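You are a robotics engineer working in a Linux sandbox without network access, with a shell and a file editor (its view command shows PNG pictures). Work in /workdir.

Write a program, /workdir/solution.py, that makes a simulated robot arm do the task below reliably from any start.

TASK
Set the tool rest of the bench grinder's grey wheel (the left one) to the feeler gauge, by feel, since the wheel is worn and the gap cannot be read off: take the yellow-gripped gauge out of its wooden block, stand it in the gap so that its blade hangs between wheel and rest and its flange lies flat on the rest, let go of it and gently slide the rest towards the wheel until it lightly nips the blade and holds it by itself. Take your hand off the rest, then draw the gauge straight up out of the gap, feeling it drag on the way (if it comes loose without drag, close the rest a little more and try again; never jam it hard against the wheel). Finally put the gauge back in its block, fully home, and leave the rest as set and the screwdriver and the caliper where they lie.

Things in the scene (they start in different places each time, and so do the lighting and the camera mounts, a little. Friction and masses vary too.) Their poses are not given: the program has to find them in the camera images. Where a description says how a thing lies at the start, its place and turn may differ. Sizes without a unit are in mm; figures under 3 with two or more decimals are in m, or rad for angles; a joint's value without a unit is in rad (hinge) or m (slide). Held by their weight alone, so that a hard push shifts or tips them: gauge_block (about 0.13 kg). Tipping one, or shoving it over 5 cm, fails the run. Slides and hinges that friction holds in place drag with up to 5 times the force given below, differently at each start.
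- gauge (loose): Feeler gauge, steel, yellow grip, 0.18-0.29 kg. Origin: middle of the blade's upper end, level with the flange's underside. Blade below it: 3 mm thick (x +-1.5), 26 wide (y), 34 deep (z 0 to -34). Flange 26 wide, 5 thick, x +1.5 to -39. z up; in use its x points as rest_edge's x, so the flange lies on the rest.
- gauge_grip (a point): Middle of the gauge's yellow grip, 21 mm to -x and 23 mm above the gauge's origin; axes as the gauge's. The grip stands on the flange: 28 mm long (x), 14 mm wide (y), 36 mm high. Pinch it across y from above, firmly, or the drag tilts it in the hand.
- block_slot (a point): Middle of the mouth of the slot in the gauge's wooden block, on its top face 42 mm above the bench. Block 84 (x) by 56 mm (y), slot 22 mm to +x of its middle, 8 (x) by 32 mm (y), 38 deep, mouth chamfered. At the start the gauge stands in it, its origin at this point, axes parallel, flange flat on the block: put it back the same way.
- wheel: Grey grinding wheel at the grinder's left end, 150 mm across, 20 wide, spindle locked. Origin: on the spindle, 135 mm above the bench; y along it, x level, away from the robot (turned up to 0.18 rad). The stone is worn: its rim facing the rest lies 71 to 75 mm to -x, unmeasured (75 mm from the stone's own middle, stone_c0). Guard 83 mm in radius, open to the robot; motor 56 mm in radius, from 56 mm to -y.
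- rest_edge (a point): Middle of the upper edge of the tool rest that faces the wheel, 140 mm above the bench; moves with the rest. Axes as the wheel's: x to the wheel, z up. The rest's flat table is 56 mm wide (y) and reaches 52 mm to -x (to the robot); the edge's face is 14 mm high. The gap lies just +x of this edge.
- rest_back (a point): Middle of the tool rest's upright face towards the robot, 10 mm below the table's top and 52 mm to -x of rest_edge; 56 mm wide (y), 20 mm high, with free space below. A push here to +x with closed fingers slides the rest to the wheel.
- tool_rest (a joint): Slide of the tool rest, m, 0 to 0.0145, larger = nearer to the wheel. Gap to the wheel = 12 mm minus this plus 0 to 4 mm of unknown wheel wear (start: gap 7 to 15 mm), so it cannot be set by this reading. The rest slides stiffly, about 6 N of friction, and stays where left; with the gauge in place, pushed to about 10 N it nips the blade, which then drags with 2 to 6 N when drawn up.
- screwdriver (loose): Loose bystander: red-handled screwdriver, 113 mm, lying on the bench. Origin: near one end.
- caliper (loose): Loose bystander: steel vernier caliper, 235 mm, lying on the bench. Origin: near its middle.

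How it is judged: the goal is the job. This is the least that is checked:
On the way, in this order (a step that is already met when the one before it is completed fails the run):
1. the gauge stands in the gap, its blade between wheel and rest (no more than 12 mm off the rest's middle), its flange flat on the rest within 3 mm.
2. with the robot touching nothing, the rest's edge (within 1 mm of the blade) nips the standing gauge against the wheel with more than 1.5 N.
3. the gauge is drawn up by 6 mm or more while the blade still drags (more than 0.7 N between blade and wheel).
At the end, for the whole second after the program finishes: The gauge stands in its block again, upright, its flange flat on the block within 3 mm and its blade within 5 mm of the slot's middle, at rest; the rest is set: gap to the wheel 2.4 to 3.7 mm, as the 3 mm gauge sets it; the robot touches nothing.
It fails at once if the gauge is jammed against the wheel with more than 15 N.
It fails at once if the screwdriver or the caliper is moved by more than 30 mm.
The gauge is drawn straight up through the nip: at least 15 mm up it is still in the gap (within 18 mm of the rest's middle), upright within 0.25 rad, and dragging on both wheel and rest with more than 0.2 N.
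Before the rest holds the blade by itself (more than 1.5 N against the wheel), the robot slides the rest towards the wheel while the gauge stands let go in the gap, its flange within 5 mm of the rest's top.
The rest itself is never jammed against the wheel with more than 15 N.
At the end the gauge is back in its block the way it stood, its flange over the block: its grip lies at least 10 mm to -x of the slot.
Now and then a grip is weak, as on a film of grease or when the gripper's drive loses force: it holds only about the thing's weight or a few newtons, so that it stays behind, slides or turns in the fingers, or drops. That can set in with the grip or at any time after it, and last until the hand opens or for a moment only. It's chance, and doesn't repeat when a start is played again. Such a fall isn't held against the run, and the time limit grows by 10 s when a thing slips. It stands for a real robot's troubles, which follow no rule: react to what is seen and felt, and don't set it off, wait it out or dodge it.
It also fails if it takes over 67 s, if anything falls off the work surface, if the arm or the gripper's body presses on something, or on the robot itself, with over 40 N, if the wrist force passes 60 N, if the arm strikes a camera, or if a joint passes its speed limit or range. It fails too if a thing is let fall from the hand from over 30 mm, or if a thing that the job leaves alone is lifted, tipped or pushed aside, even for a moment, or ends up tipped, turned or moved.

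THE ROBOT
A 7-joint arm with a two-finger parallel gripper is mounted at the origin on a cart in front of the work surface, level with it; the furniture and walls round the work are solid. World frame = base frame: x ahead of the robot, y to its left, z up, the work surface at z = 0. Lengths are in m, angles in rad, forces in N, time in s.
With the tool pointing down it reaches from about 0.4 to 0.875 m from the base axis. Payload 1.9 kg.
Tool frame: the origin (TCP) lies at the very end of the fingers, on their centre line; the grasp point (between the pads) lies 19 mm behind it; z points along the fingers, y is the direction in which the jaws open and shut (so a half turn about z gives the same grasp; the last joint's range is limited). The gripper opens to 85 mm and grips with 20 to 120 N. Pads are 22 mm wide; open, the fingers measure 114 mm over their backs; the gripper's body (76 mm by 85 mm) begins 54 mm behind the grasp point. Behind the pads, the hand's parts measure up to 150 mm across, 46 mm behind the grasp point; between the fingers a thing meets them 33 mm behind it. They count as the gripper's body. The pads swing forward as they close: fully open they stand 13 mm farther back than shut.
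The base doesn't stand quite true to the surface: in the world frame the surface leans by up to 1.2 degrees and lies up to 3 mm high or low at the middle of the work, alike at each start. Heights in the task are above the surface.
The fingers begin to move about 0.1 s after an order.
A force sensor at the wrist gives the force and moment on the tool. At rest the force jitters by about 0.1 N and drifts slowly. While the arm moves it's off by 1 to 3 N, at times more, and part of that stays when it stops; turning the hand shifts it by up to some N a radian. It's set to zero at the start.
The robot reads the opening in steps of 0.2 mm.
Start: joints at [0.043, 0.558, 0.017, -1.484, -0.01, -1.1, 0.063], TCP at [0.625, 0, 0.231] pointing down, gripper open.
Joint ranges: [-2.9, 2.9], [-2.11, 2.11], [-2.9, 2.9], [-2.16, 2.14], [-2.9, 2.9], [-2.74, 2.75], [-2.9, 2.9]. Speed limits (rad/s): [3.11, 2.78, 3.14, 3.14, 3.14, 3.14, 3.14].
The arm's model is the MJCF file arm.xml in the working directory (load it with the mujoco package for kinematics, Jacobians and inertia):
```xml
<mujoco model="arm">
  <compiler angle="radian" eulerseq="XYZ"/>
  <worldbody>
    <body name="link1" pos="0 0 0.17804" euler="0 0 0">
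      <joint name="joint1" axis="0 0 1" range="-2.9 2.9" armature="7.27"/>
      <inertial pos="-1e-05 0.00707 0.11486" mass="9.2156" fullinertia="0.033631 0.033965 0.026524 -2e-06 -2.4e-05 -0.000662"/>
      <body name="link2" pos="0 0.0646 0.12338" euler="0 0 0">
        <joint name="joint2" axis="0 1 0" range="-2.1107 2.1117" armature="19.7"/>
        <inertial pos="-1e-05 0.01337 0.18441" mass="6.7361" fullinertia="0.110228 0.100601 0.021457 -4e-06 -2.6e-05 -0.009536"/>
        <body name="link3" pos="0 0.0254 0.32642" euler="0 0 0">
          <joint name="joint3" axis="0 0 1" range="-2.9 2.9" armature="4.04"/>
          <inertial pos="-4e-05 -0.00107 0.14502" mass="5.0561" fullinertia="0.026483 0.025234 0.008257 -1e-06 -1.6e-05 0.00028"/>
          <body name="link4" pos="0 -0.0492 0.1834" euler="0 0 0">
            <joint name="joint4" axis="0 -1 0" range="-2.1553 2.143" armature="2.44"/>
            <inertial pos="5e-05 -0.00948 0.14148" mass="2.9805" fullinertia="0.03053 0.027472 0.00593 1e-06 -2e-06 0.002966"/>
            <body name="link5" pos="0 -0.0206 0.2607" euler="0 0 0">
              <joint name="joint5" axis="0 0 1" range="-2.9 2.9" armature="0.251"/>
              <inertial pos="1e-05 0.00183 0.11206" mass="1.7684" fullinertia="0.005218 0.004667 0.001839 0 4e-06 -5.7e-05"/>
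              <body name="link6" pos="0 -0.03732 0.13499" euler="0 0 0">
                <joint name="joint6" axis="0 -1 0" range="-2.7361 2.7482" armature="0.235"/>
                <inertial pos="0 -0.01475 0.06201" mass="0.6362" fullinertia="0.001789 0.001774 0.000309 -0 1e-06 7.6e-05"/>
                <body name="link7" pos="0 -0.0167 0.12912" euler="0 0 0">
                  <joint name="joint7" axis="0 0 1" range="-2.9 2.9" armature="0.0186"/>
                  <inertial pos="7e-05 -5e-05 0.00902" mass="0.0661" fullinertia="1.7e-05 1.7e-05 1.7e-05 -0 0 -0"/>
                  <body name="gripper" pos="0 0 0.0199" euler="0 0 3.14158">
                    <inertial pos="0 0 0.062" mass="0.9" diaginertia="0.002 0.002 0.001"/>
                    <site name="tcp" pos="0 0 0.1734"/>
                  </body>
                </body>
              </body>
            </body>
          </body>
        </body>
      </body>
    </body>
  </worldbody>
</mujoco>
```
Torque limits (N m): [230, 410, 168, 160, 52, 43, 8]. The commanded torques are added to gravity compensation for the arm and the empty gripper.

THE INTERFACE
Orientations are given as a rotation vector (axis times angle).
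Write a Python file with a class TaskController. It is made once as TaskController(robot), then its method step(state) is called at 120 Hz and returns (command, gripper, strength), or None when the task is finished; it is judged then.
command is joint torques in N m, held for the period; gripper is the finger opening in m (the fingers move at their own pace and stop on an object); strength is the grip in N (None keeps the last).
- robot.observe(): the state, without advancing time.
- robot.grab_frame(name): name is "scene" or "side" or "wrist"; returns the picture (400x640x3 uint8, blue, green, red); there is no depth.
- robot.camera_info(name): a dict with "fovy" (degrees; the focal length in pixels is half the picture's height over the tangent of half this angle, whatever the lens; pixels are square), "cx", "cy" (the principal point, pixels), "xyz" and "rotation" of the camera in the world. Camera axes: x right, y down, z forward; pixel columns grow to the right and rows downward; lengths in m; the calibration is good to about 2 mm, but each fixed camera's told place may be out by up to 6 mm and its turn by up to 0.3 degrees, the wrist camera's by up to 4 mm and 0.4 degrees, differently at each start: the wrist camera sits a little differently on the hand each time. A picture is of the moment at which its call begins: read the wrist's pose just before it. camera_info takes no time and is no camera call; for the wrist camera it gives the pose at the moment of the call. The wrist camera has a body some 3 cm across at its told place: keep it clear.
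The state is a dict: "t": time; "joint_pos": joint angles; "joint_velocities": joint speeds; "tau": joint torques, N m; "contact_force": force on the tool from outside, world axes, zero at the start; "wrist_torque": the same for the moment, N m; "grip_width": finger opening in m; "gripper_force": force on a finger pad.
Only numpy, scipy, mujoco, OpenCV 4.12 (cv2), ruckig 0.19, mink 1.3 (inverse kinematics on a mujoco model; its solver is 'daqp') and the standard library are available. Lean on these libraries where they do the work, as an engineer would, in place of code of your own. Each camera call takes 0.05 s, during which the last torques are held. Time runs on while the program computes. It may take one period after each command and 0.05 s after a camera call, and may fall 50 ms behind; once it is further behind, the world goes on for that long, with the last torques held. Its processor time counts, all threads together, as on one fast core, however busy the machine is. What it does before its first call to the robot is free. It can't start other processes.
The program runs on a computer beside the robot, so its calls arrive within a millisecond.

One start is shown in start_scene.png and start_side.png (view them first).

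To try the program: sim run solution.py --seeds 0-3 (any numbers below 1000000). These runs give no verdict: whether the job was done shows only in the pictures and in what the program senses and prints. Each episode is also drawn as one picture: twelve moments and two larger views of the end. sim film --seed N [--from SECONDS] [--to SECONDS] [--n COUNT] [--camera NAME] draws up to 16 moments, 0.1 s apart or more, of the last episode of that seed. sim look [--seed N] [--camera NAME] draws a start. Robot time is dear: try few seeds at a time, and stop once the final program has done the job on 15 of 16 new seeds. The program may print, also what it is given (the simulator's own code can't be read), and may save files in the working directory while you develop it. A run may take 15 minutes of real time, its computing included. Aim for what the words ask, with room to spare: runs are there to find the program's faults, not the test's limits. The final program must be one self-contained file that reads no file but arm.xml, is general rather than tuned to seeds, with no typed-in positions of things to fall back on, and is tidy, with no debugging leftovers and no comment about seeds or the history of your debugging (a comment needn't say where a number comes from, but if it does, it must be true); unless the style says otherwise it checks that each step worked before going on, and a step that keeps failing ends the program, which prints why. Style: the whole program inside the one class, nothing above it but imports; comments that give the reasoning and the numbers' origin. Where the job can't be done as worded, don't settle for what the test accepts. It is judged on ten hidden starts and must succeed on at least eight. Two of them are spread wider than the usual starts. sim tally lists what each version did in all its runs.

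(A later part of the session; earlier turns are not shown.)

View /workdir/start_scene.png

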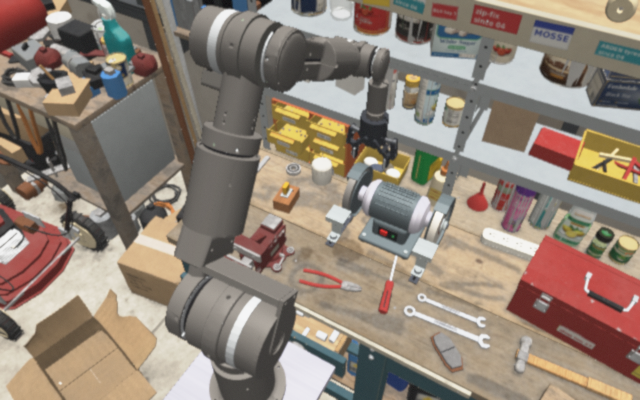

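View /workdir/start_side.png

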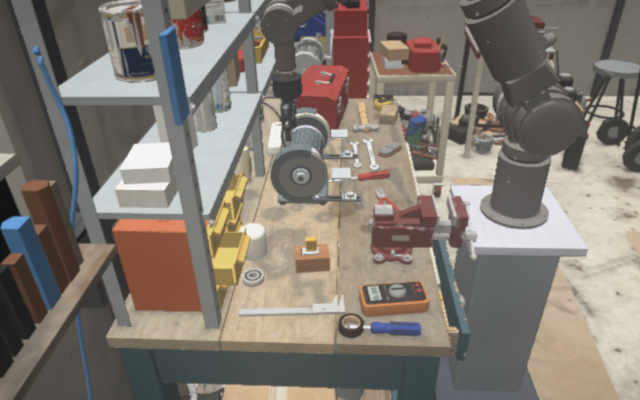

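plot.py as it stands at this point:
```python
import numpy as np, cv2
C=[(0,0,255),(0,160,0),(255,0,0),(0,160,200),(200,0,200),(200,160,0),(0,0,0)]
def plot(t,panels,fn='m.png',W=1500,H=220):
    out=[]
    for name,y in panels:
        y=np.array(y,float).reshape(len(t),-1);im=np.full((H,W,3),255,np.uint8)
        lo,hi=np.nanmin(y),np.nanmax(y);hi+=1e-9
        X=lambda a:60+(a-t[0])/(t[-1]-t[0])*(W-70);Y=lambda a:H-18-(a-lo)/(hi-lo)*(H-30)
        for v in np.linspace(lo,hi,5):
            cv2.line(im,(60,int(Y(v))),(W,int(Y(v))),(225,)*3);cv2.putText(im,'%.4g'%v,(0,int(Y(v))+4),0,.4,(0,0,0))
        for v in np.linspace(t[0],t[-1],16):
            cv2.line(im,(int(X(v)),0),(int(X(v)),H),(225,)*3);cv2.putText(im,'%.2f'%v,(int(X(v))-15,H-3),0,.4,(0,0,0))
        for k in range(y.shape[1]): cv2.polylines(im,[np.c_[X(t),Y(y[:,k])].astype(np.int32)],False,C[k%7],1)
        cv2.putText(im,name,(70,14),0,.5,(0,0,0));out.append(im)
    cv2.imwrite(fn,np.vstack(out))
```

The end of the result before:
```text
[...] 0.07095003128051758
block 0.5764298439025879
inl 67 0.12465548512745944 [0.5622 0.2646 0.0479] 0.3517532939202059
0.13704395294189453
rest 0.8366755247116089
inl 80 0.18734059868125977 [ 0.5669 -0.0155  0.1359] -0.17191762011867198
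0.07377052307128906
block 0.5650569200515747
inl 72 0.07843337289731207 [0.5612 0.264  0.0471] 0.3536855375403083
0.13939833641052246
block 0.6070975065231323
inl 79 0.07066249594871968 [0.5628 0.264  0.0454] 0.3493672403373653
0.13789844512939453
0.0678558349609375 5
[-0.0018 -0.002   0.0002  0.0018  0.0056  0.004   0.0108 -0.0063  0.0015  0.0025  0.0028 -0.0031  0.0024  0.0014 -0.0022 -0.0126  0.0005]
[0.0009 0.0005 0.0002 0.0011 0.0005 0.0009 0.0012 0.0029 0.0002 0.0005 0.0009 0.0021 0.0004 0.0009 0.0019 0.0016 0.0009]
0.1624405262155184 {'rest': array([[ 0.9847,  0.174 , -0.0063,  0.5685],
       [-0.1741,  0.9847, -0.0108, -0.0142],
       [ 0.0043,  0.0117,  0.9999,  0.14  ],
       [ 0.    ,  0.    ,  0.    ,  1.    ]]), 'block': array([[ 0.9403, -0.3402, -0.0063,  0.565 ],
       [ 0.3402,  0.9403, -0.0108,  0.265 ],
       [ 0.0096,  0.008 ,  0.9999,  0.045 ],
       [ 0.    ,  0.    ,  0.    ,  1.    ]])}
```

```bash
cd /workdir; cp solution.py base.py; cat > flow1.py <<'E'

    def aim(self, camera_xyz, yaw, roll=0.0):
        hand = self.pose(rotvec=(0, 0, yaw)) @ self.pose(rotvec=(roll, 0, 0))
        hand[:3, 3] = camera_xyz - hand[:3, :3] @ self.mount[:3, 3]
        return hand

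    def average(self, seconds=0.15):
        samples = []
        for _ in self.pause(seconds):
            samples.append(self.wrench)
            yield
        return np.mean(samples, 0)

    def nudge(self, frame, velocity):
        self.goal = self.pose(frame[:3, :3] @ velocity * self.DT) @ self.goal

    def lower(self, seat):
        zero = yield from self.average()
        for i in range(600):
            h = (np.linalg.inv(seat) @ self.hand)[2, 3] - 0.010
            f = seat[:3, :3].T @ (self.wrench - zero)[:3]
            if f[2] > 2.5: break
            self.nudge(seat, np.array([0, 0, -min(np.clip(6 * h, 0.008, 0.04), 0.003*i)]))
            yield
        print('seated', h, f)

    def run(self):
        P = self.pose
        yield from self.move(self.aim(np.array([0.61, 0.15, 0.46]), 0))
        view = yield from self.look()
        T = [self.trace(view, "rest"), self.trace(view, "block")]
        mid = (T[0]["pose"] @ P((-0.026, 0, 0.23)))[:3, 3]
        for yaw, roll in ((-0.8, 0.2), (0.7, -0.2)):
            yield from self.move(self.aim(mid, yaw, roll))
            T.append(self.trace((yield from self.look()), "rest"))
        self.opening = 0.04
        yield from self.move(T[1]["pose"] @ P((-0.06, 0, 0.18)))
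        yield from self.move(T[1]["pose"] @ P((-0.06, 0, 0.09)))
        T.append(self.trace((yield from self.look()), "block"))
        self.mount, pl, _ = self.adjust([t for t in T if t])
        print(self.fit.x*self.spread);print(np.sqrt(np.diag(np.linalg.inv(self.fit.jac.T@self.fit.jac)))*self.spread);print(self.fit.fun[:-17].std()*.6)
        self.places = pl
        block, rest = pl["block"], pl["rest"]
        G = P((-0.021, 0, 0.010))
        self.mark('approach')
        yield from self.move(block @ P((0, 0, 0.045)) @ G)
        yield from self.look()
        yield from self.move(block @ G, 0.15)
        yield from self.look()
        self.mark('grip')
        self.opening, self.strength = 0, 20
        yield from self.pause(0.5)
        self.strength = 90
        yield from self.pause(0.3)
        yield from self.look()
        self.mark('lift')
        yield from self.move(block @ P((0, 0, 0.045)) @ G, 0.1)
        yield from self.look()
        yield from self.move(block @ P((0, 0, 0.15)) @ G)
        seat = rest @ P((0.0035, 0, 0))
        yield from self.move(seat @ P((0, 0, 0.045)) @ G)
        yield from self.look()
        self.mark('lower')
        yield from self.lower(seat)
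        self.opening = 0.04
        yield from self.pause(0.45)
        yield from self.look()
        yield from self.move(rest @ P((-0.070, 0, 0.014)))
        self.opening, self.strength = 0, 40
        yield from self.pause(0.2)
        yield from self.move(rest @ P((-0.067, 0, -0.013)), 0.1)
        yield from self.look()
        zero = yield from self.average()
        self.mark('push')
        xs, fs = [], []
        for i in range(1200):
            f = -rest[:3, 0] @ (self.wrench - zero)[:3]
            x = (np.linalg.inv(rest) @ self.hand)[0, 3]
            if xs or f > 2.5:
                xs.append(x); fs.append(f)
                if x - xs[0] > 0.003:
                    k = (np.array(xs) > xs[0] + 0.0015)
                    fr = np.median(np.array(fs)[k])
                    if f > fr + 6: break
                if f > 42: break
            self.nudge(rest, np.array([0.004, 0, 0]))
            yield
        print('push', xs[0], x, fr, f)
        self.mark('back')
        yield from self.move(self.goal @ P((-0.008, 0, 0)), 0.05)
        yield from self.look()
        yield from self.move(self.goal @ P((0, 0, 0.025)))
        self.opening = 0.04
        yield from self.pause(0.4)
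        yield from self.look()
        seat = rest @ P((x - xs[0] + 0.0012, 0, 0))
        yield from self.move(seat @ G, 0.15)
        yield from self.look()
        zero = yield from self.average()
        self.mark('regrip')
        self.opening, self.strength = 0, 20
        yield from self.pause(0.5)
        self.strength = 90
        yield from self.pause(0.3)
        self.mark('draw')
        for i in range(300):
            f = rest[:3, :3].T @ (self.wrench - zero)[:3]
            self.nudge(rest, np.array([np.clip(0.0006 * f[0], -0.004, 0.004), 0, min(0.02, 0.0005 * i)]))
            yield
        self.mark('out')
        yield from self.look()
        yield from self.move(block @ P((0, 0, 0.15)) @ G)
        yield from self.move(block @ P((0, 0, 0.045)) @ G)
        yield from self.look()
        self.mark('lower2')
        yield from self.lower(block)
        self.opening = 0.04
        yield from self.pause(0.45)
        yield from self.move(block @ P((0, 0, 0.06)) @ G)
        yield from self.look()
E
cat > logger.py <<'E'

import pickle, time
np.set_printoptions(precision=4, suppress=True, linewidth=170)
_Base = TaskController
class TaskController(_Base):
    def __init__(s, robot):
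        s.log, s.views, s.marks = [], [], []
        super().__init__(robot)
        s.first = dict(st=robot.observe(), c=robot.camera_info('wrist'))
        s.key = '%d' % (abs(robot.camera_info('side')['xyz'][0]) * 1e5)
    def mark(s, n): s.marks.append((n, round(s.state['t'], 2)))
    def look(s, *a, **k):
        v = yield from super().look(*a, **k)
        s.views.append(v + (s.state['t'], s.state['grip_width']))
        return v
    def step(s, st):
        out = None
        try: out = super().step(st)
        finally:
            if out is None or 65.5 < st['t'] < 65.51:
                print('KEY', s.key, s.marks)
                pickle.dump(dict(log=s.log, views=s.views, marks=s.marks, first=s.first, mount=s.mount, places=getattr(s, 'places', None)), open('data/r%s.pkl' % s.key, 'wb'))
        if out is not None: s.log.append(dict(st, hand=s.hand, goal=s.goal, cmd=out[0], qr=s.q_ref))
        return out
E
cat base.py flow1.py logger.py > dev.py; sim run dev.py --seeds 0
```

```text
seed 0: ran (28.14 s, 0.07 s of it while the program computed)
  peaks (forces smoothed over 0.04 s; joint_speed as a share of its limit): {'wrist_N': 39.82, 'joint_speed': 0.46}
  printed:
    rest 0.8552221059799194
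    inl 80 0.11271754420756114 [ 0.5653 -0.0165  0.1346] -0.17004358910439465
    block 0.5808910727500916
    inl 77 0.09636336507109496 [0.5622 0.2656 0.0471] 0.350406761646224
    rest 0.871298611164093
    inl 71 0.14110867798061333 [ 0.5664 -0.0125  0.1363] -0.1707403656056287
    rest 0.8614236116409302
    inl 70 0.13883638026267392 [ 0.5672 -0.0155  0.1375] -0.17199806294224287
    block 0.6683346033096313
    inl 78 0.06280338223936748 [0.563  0.264  0.0455] 0.3492298956888601
    [-0.0021 -0.003   0.002   0.0021  0.0055  0.003   0.0082 -0.0011 -0.001   0.0022  0.003  -0.0009  0.0023  0.0018 -0.0011 -0.0157  0.0032]
    [0.0004 0.0008 0.0016 0.0007 0.0013 0.0011 0.0044 0.0057 0.002  0.001  0.0006 0.0019 0.0005 0.0003 0.0022 0.0024 0.0029]
    0.19176472564183492
    seated 0.00013058188286100593 [-1.1998  0.3947  4.8918]
    push -0.06340867251691129 -0.054810461529955945 12.155810406573533 18.6567850024449
    seated 0.0002047886425413318 [-1.0589 -0.2701  5.3153]
    KEY 45154 [('approach', 5.23), ('grip', 6.54), ('lift', 7.5), ('lower', 9.97), ('push', 13.65), ('back', 16.76), ('regrip', 18.98), ('draw', 19.77), ('out', 22.27), ('lower2', 24.09)]
seed 0 drawn, picture: /workdir/pics/film_4_0.png
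1 run
```

```bash
cd /workdir; cat > an.py <<'E'
import pickle,numpy as np,cv2,sys
from plot import plot
from scipy.spatial.transform import Rotation as Rot
D=pickle.load(open('data/r%s.pkl'%sys.argv[1],'rb'));L=D['log']
t0,t1=float(sys.argv[2]),float(sys.argv[3])
L=[l for l in L if t0<=l['t']<=t1]
g=lambda k:np.array([l[k] for l in L])
F=D['places'][sys.argv[4] if len(sys.argv)>4 else 'rest'];Fi=np.linalg.inv(F);R=F[:3,:3]
H=Fi@g('hand');G=Fi@g('goal')
plot(g('t'),[('x',np.clip(1e3*np.c_[H[:,0,3],G[:,0,3]],-75,10)),('z',np.clip(1e3*H[:,2,3],-20,70)),('perr',1e3*(H-G)[:,:3,3]),('rot mrad',np.clip(1e3*Rot.from_matrix(H[:,:3,:3]).as_rotvec(),-15,15)),('F',g('contact_force')@R),('M',g('wrist_torque')@R),('grip',np.c_[g('grip_width')*1e3,g('gripper_force')])],H=200)
im=[cv2.putText(v[0].copy(),'%d t=%.1f'%(i,v[2]),(5,20),0,.7,(255,0,0),2) for i,v in enumerate(D['views'])]
im+=[im[0]*0]*(-len(im)%4)
cv2.imwrite('n.png',cv2.resize(np.vstack([np.hstack(im[i:i+4]) for i in range(0,len(im),4)]),None,fx=.7,fy=.7,interpolation=cv2.INTER_AREA))
E
python an.py 45154 6 28
```

View /workdir/m.png

View /workdir/n.png

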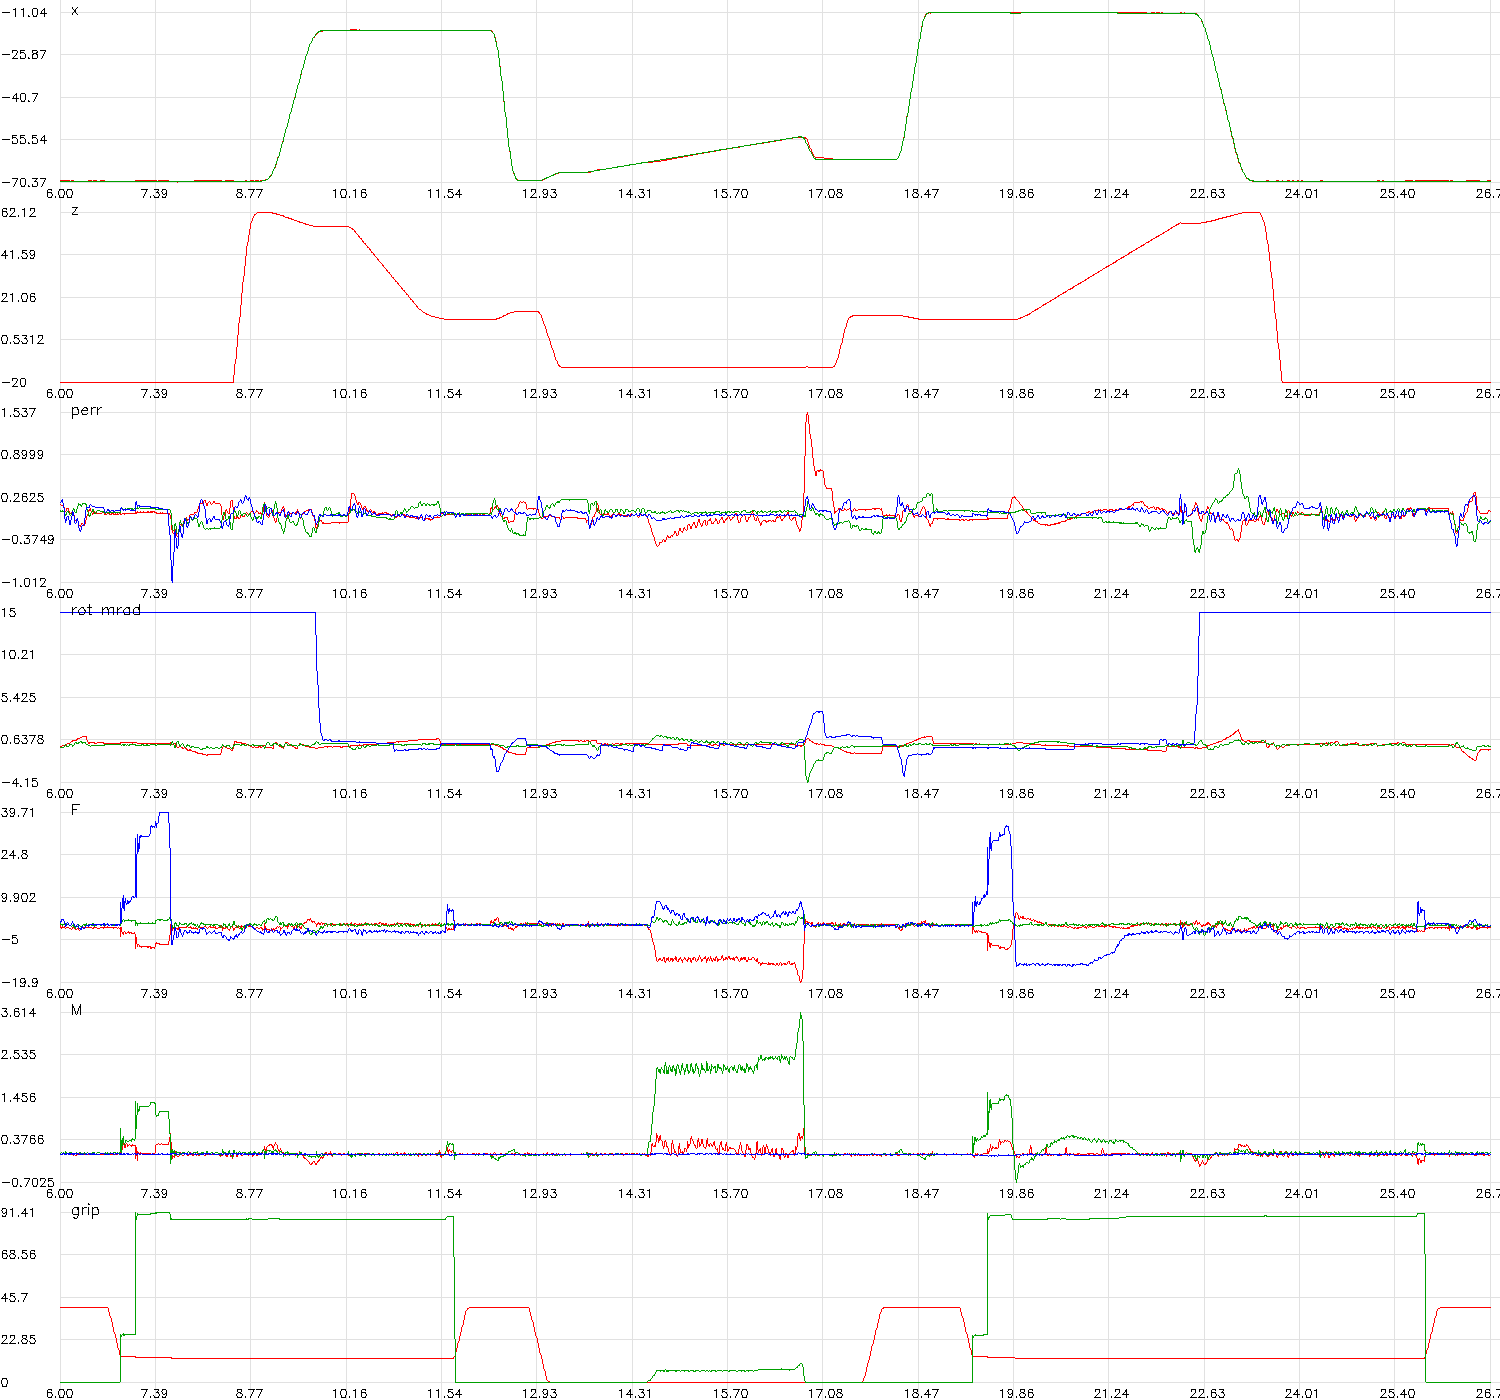

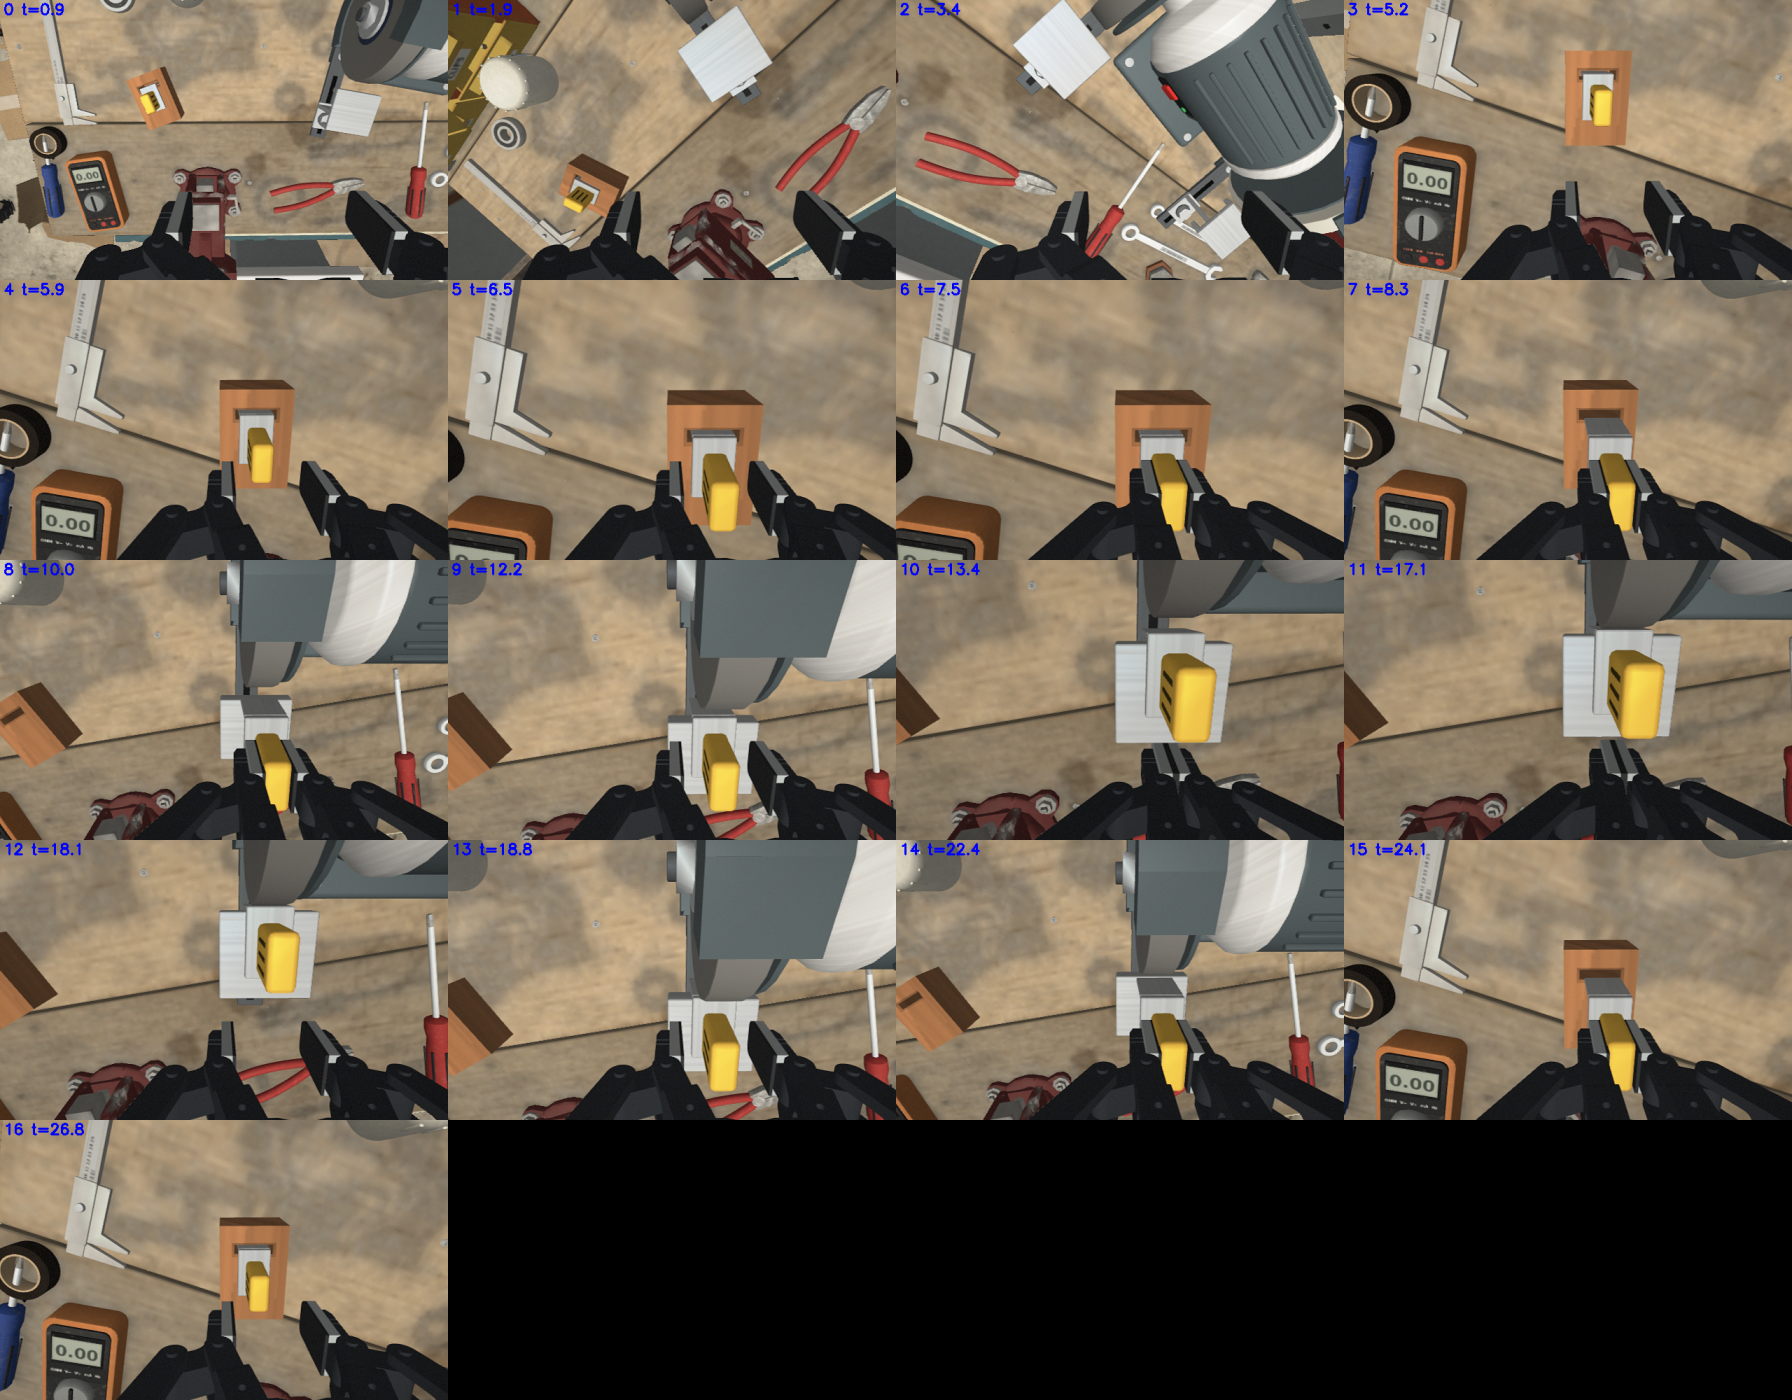

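```bash
cd /workdir; python an.py 45154 14.3 22.3; python -c "
import pickle,cv2,numpy as np
V=pickle.load(open('data/r45154.pkl','rb'))['views']
z=lambda i,x,y:cv2.resize(V[i][0][y:y+200,x:x+160],None,fx=3.5,fy=3.5,interpolation=cv2.INTER_CUBIC)
cv2.imwrite('n.png',np.vstack([np.hstack([z(7,300,170),z(8,300,170),z(14,300,170)]),np.hstack([z(10,310,70),z(11,310,70),z(12,305,50)])]))"
```

View /workdir/m.png

View /workdir/n.png

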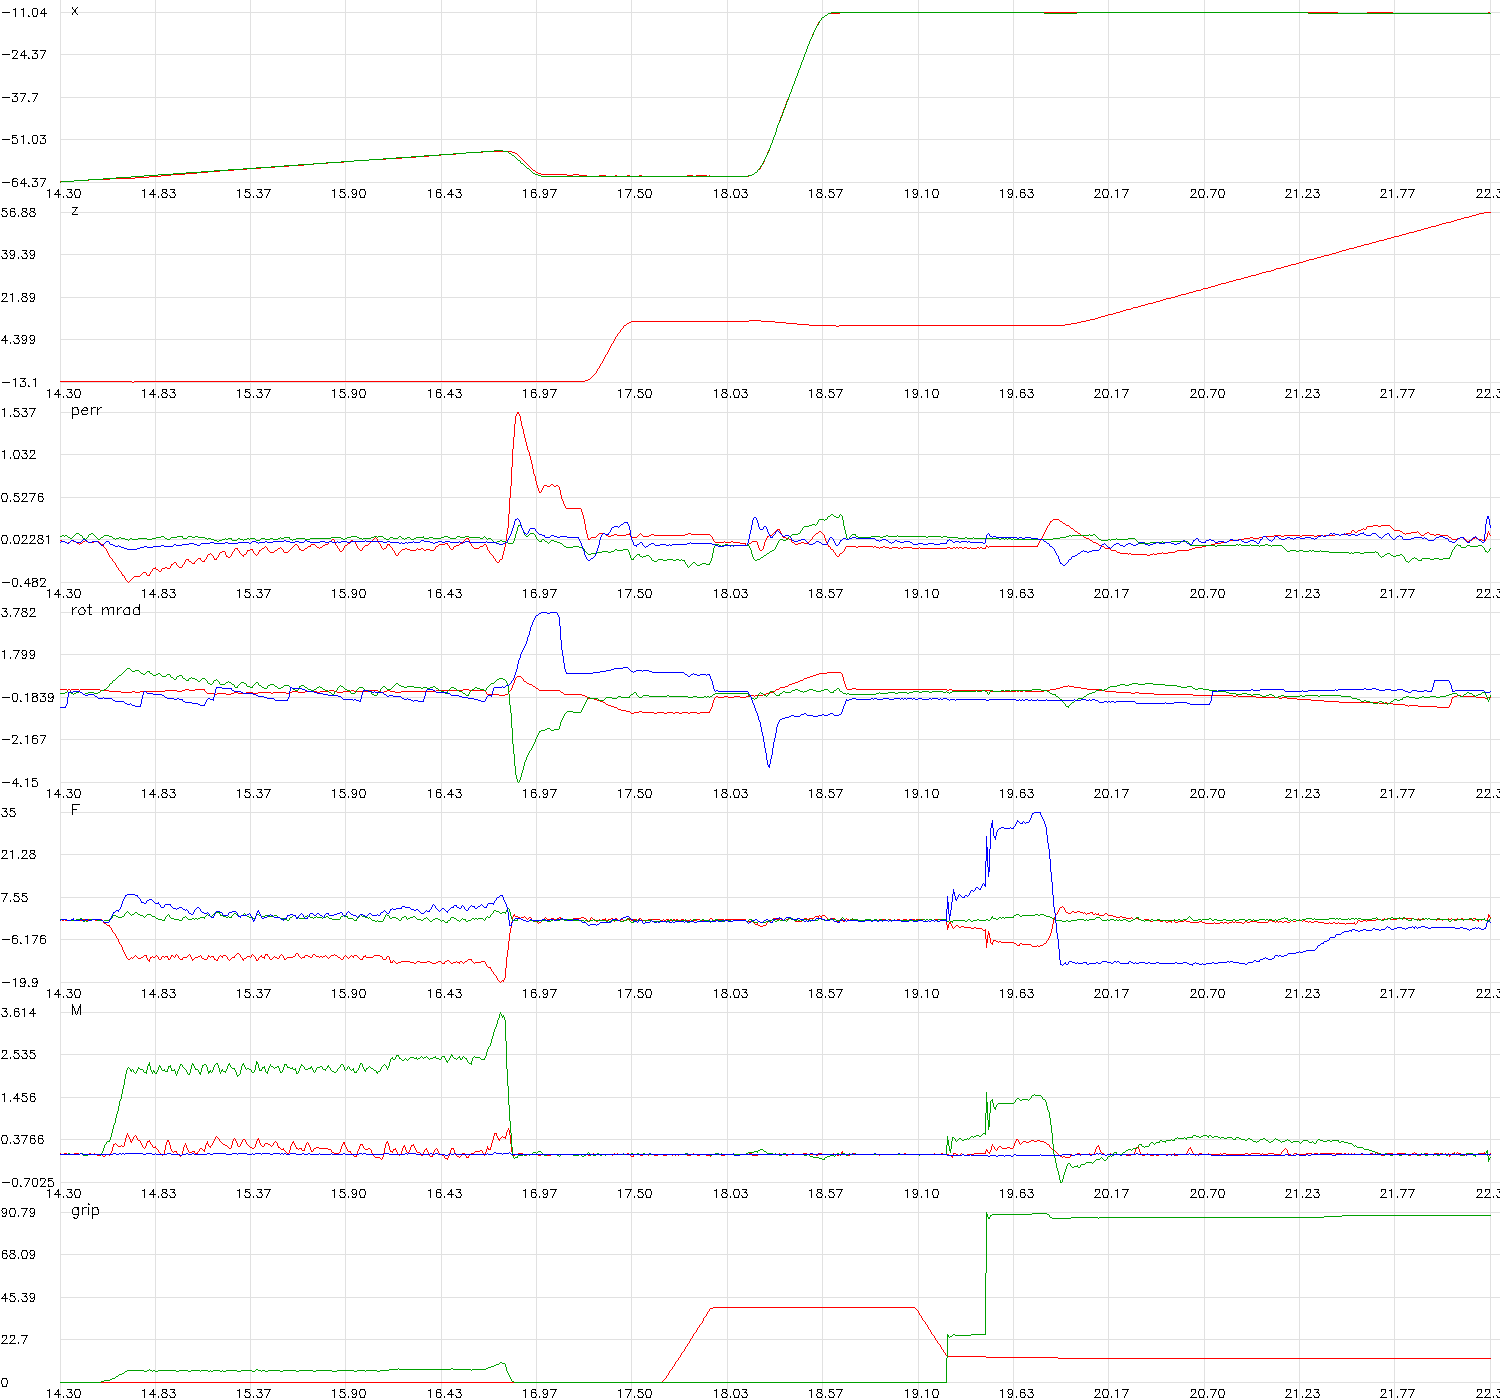

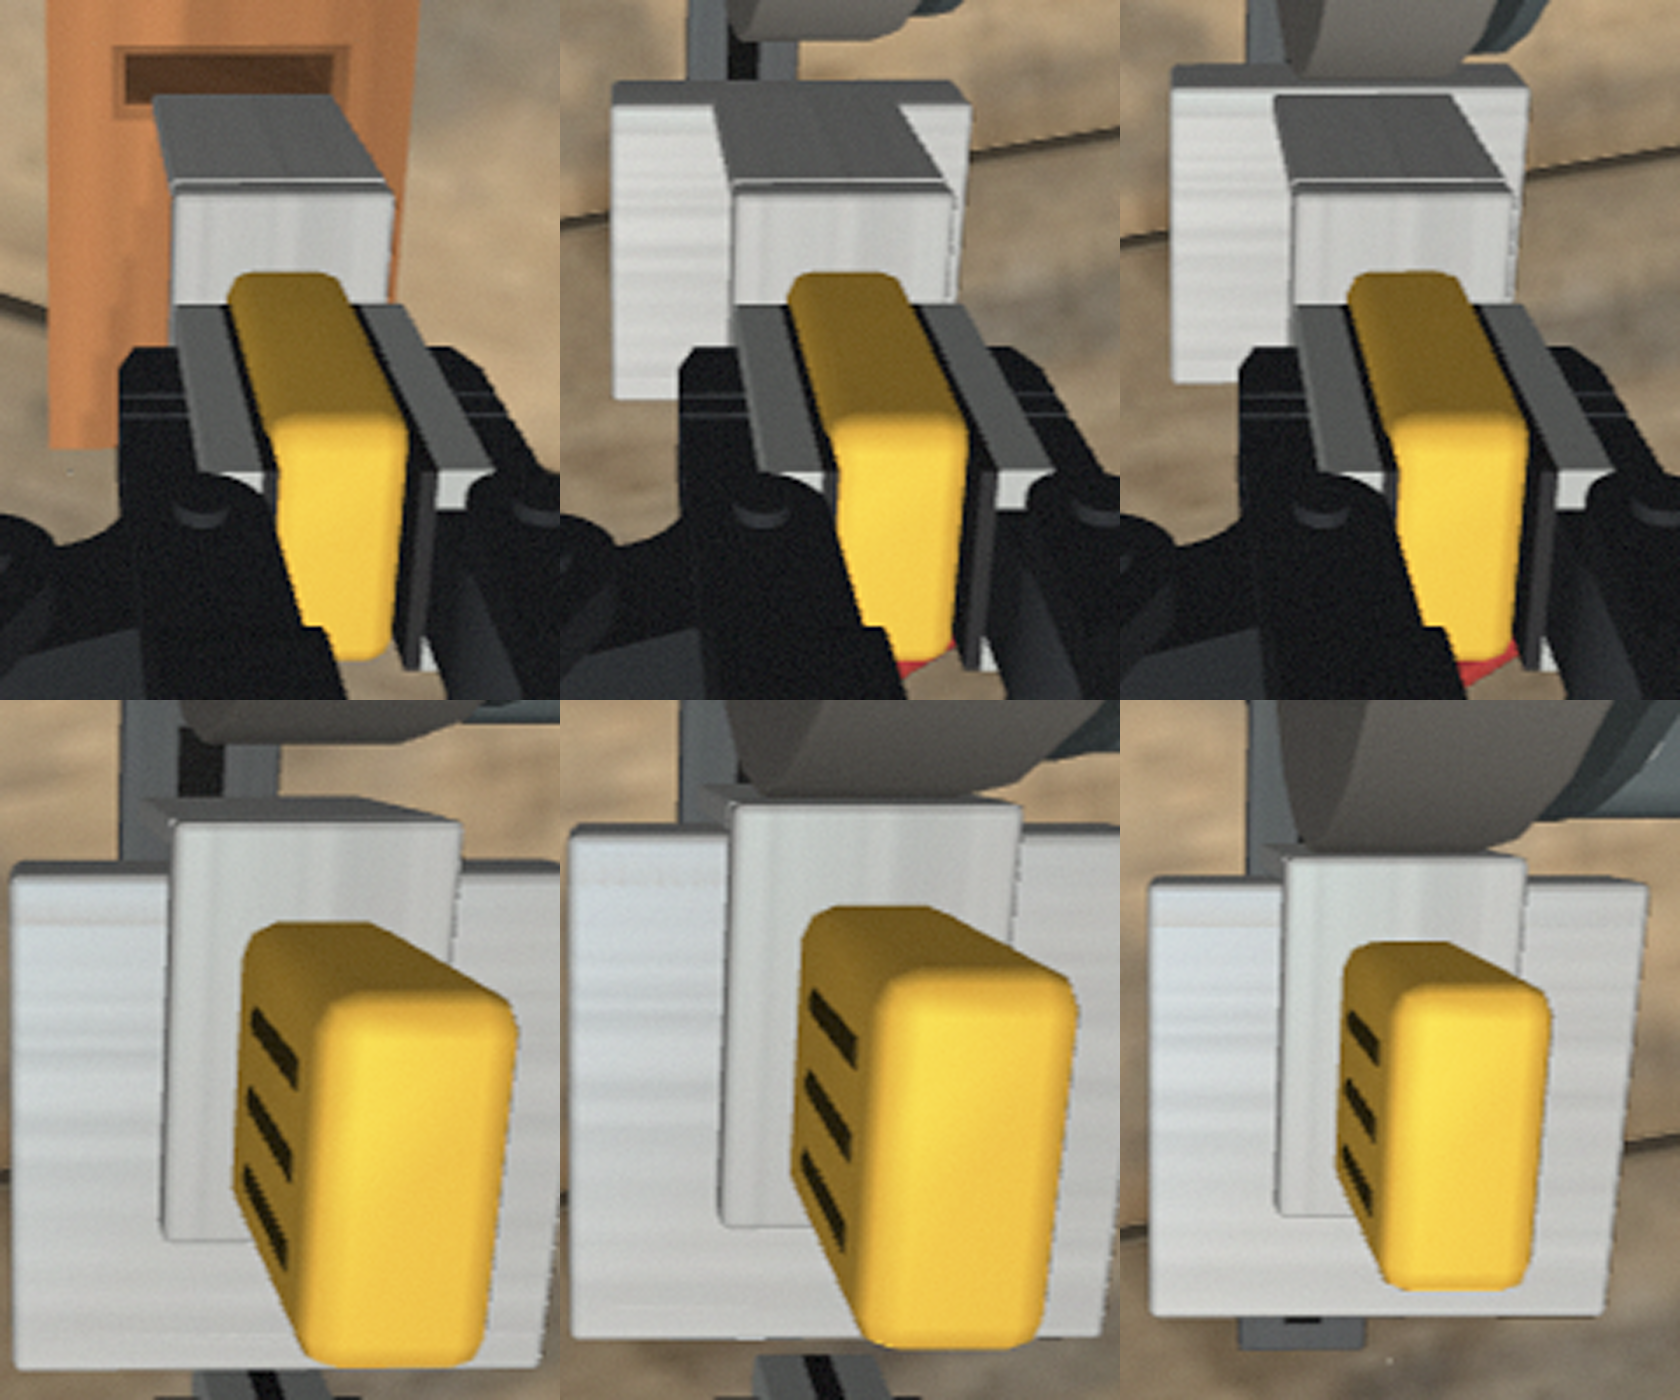

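```bash
cd /workdir; cat > g.py <<'E'
import pickle,numpy as np,cv2,time,itertools
from scipy.optimize import least_squares
np.set_printoptions(precision=2,suppress=True,linewidth=170)
from base import TaskController
D=pickle.load(open('data/r45154.pkl','rb'))
class R:
    def observe(s): return D['first']['st']
    def camera_info(s,n): return D['first']['c']
c=TaskController.__new__(TaskController);c.run=lambda:None;c.__init__(R());c.mount=D['mount'];P=c.pose
def hull(im):
    b,g,r=cv2.split(cv2.resize(im,None,fx=2,fy=2).astype(np.float32))
    m=((b<0.5*g)&(g>0.68*r)&(g<r)&(g-b>28)).astype(np.uint8)
    m=cv2.morphologyEx(m,cv2.MORPH_OPEN,np.ones((3,3)))
    k=max(cv2.findContours(m,0,2)[0],key=cv2.contourArea)
    return cv2.convexHull(k)[:,0]/2-0.25
V=D['views'];B,Rs=D['places']['block'],D['places']['rest']
cases=[(i,B,0) for i in (0,1,3,4,5,16)]+[(i,V[i][1]@P((.021,0,-.010)),1) for i in (7,8,14,15)]+[(i,Rs@P((.0035,0,0)),0) for i in (9,10)]+[(i,Rs@P((.0098,0,0)),0) for i in (11,12,13)]
Hs={i:hull(V[i][0]) for i,_,_ in cases}
def res(i,T,held,g):
    r,zb,hx,hy,zt=g*1e-3
    C=np.array(list(itertools.product((-.021-hx+r,-.021+hx-r),(-hy+r,hy-r),(zb+r,zt-r))))
    a=np.radians(np.arange(-90,91,7.5) if held else np.arange(0,360,10));d=np.c_[np.cos(a),np.sin(a)]
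    S=np.linalg.inv(V[i][1]@c.mount)@T
    sup=(Hs[i]@d.T).max(0)+.25
    n=np.c_[d,-sup]@c.lens;n/=np.linalg.norm(n,axis=1,keepdims=True)
    return (((C@S[:3,:3].T+S[:3,3])@n.T).max(0)+r)*1e3
f=least_squares(lambda g:np.concatenate([res(*k,g) for k in cases]),np.array([3,5,14,7,41.]));print(f.x,f.fun.std())
for g in (f.x,np.array([3,5,14,7,41.]),np.array([2.5,5,14,7,41.])):
  for i,T,h in cases:
    sp=np.array([.01,.0005,.01,.005,.3,.005]) if h else np.array([.01,.01,.005,.03,.1,.2])
    mk=lambda x:T@P(x[:3]*sp[:3],x[3:]*sp[3:])
    q=least_squares(lambda x:np.r_[res(i,mk(x),h,g)/.2,x],np.zeros(6))
    print(i,h,q.x*sp*1e3,q.fun[:-6].std()*.2)
  print()
E
python g.py
```

```text
[10.45 14.28 10.45 13.01 71.92] 37.32115048146335
0 0 [   8.64   23.62  -35.42  251.29 -288.57  181.69] 0.7494242567375015
1 0 [ -12.15 -230.39  229.2  -187.81 -589.47 -162.21] 2.8535842916653147
3 0 [   2.26  -23.98  -80.06   57.23 -552.83 -472.94] 0.7207071632844341
4 0 [ -13.23  -23.13  -66.04  259.62 -810.57 -553.2 ] 0.6864842083295389
5 0 [ -11.02  -23.92  -43.85  264.09 -724.94 -658.64] 0.7509419402104012
16 0 [ -14.05  -23.01  -74.78  253.71 -841.52 -518.14] 0.6521232059786126
7 1 [   0.62   -0.59  -26.7   -39.17 -146.68    1.81] 0.8256541976575603
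8 1 [   0.49   -0.66  -26.83  -39.45 -147.13    2.37] 0.8381767653453557
14 1 [   0.55   -0.67  -26.89  -39.05 -148.52    1.96] 0.816882476263979
15 1 [   0.63   -0.64  -26.77  -39.4  -147.97    1.95] 0.8226676224790261
9 0 [ -11.77  -25.02  -44.74  274.82 -691.14 -725.49] 0.757227336188774
10 0 [   6.65  -19.74  -31.18  -82.99 -392.   -327.39] 1.232953534065656
11 0 [   7.67  -18.67  -30.82  -93.59 -398.56 -272.29] 1.2582274225459988
12 0 [   7.68  -20.51  -41.71  -51.12 -475.95 -326.86] 1.0627315820130674
13 0 [ -11.78  -24.97  -44.76  274.55 -693.24 -723.19] 0.7544891662975055

0 0 [-0.39  3.07 -5.17 35.22 -4.16 -9.46] 0.23816900326239754
1 0 [ -49.06 -201.04  246.73 -381.51 -524.04 1439.3 ] 2.025959899825843
3 0 [ -0.83  -0.83  -2.91 -10.88  -8.02   1.9 ] 0.07348927038817839
4 0 [-1.53 -0.56 -1.68 -4.75 -2.92  0.24] 0.10284659558750638
5 0 [ -1.49  -0.6   -1.18  -2.74 -16.43   0.72] 0.08530432446781666
16 0 [-1.44 -0.69 -1.97 -7.35 -1.29 -0.99] 0.08570844458091134
7 1 [-1.07 -0.17 -0.48  0.48 17.46 -1.52] 0.040971125075712704
8 1 [-1.17 -0.24 -0.59  0.08 17.31 -1.47] 0.0421295605675191
14 1 [-1.06 -0.16 -0.49  0.33 20.49 -1.2 ] 0.04251412239529287
15 1 [-1.01 -0.15 -0.44  0.28 19.4  -1.58] 0.03993523778034125
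9 0 [ -1.6   -0.61  -1.42   2.58 -34.94   6.76] 0.0872171632006814
10 0 [-0.61 -0.67 -0.91 -5.76 -6.13  4.04] 0.07044066686006792
11 0 [-0.57 -0.6  -0.58 -8.32 -3.03  4.34] 0.07109296399402887
12 0 [-0.59 -0.87 -1.7  -7.91 -7.12 -0.6 ] 0.06411152779684363
13 0 [ -1.64  -0.6   -1.47   1.93 -32.84   6.3 ] 0.08244854896897509

0 0 [-0.62  4.44 -8.54 45.34 -4.6  -4.5 ] 0.2627876159316422
1 0 [ -47.81 -200.76  245.14 -390.49 -510.06 1436.36] 2.0750659422046147
3 0 [ -1.36  -1.43  -6.58  -8.52 -15.5   -4.11] 0.09901467981882614
4 0 [ -2.86  -1.04  -4.78  -0.63 -13.81  -2.6 ] 0.11572664367189911
5 0 [ -2.77  -1.03  -3.29   1.94 -29.05  -0.9 ] 0.10453816583593115
16 0 [ -2.77  -1.2   -5.34  -3.56 -10.87  -5.52] 0.1014923599172401
7 1 [-1.96 -0.31 -1.89  1.38 23.11 -2.11] 0.06917174088313349
8 1 [-2.07 -0.38 -2.    0.95 23.   -2.06] 0.0607622444019624
14 1 [-1.96 -0.3  -1.9   1.22 26.11 -1.79] 0.0747193884119302
15 1 [-1.91 -0.29 -1.85  1.17 25.01 -2.17] 0.07121281508284734
9 0 [ -2.88  -1.04  -3.51   6.96 -46.48   5.17] 0.10320437482946442
10 0 [ -0.99  -1.13  -2.55  -4.57 -11.75   2.71] 0.09828428946377527
11 0 [-0.92 -1.04 -2.13 -8.44 -6.67  3.37] 0.09668630443829065
12 0 [ -0.92  -1.36  -3.64  -8.   -11.12  -4.2 ] 0.09195429175498528
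13 0 [ -2.92  -1.03  -3.56   6.44 -44.84   4.73] 0.09841884392282485
```

```bash
cd /workdir; sed -i 's/(0,1,3,4,5,16)/(0,3,4,5,16)/; s/np.array(\[3,5,14,7,41.\]),np.array(\[2.5,5,14,7,41.\]))/np.array([3.3,5,14,7,41.]))/' g.py; python g.py
```

```text
[ 2.97  6.76 13.83  6.71 42.05] 0.17087430088645175
0 0 [ 0.02  1.22 -1.38 19.33 -6.04 -6.47] 0.23903362046337406
3 0 [-0.08 -0.05  0.49 -6.75 -1.02  1.03] 0.07144673791428201
4 0 [ 0.34  0.16  1.54 -6.55 21.27 -1.3 ] 0.08433449120551936
5 0 [ 0.22  0.03  0.36 -4.16  7.03 -2.78] 0.059008195013878675
16 0 [ 0.46  0.04  1.79 -8.99 22.4  -2.25] 0.06738486797501934
7 1 [ 0.09 -0.   -0.02  0.71 14.48 -1.22] 0.03857597007581382
8 1 [-0.02 -0.07 -0.13  0.33 14.26 -1.16] 0.038795434726958435
14 1 [ 0.08  0.   -0.04  0.56 17.54 -0.92] 0.0395527128348335
15 1 [ 0.13  0.01  0.02  0.51 16.43 -1.29] 0.036617028408208616
9 0 [  0.14   0.01   0.08   1.5  -12.3    2.77] 0.052992390533351544
10 0 [-0.06  0.01 -0.19 -0.53 -2.23  2.64] 0.05361210376562933
11 0 [-0.07  0.07  0.08 -1.98 -0.47  2.79] 0.054102111694539295
12 0 [-0.08 -0.2  -0.54 -1.37 -4.69 -2.41] 0.05876369124729124
13 0 [ 0.1   0.02  0.05  0.74 -9.86  2.31] 0.04935980916096916

0 0 [ -0.25   2.29  -3.11  29.17  -4.16 -10.07] 0.22594481181114193
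3 0 [ -0.52  -0.52  -0.84 -11.75  -4.42   3.5 ] 0.06782453841907511
4 0 [-0.74 -0.27  0.18 -7.24  3.67  2.15] 0.1041492688928592
5 0 [-0.73 -0.33  0.09 -5.59 -8.71  1.88] 0.08341357770016056
16 0 [-0.64 -0.4   0.05 -9.66  4.72  0.99] 0.08660379719814977
7 1 [-0.52 -0.09  0.37 -0.02 13.74 -1.17] 0.03621013116115037
8 1 [-0.63 -0.15  0.26 -0.42 13.55 -1.11] 0.04597140794724039
14 1 [-0.52 -0.08  0.35 -0.17 16.79 -0.86] 0.032428660864822836
15 1 [-0.47 -0.07  0.41 -0.22 15.7  -1.23] 0.03183974153895811
9 0 [ -0.84  -0.35  -0.17  -0.11 -27.81   7.9 ] 0.0873986299912147
10 0 [-0.39 -0.4   0.06 -6.48 -2.58  5.  ] 0.06608827133115848
11 0 [-0.37 -0.33  0.35 -8.23 -0.7   5.07] 0.07026482864773807
12 0 [-0.39 -0.59 -0.55 -7.73 -4.83  0.55] 0.061272916806535585
13 0 [ -0.88  -0.34  -0.2   -0.84 -25.45   7.43] 0.08309616811513593
```

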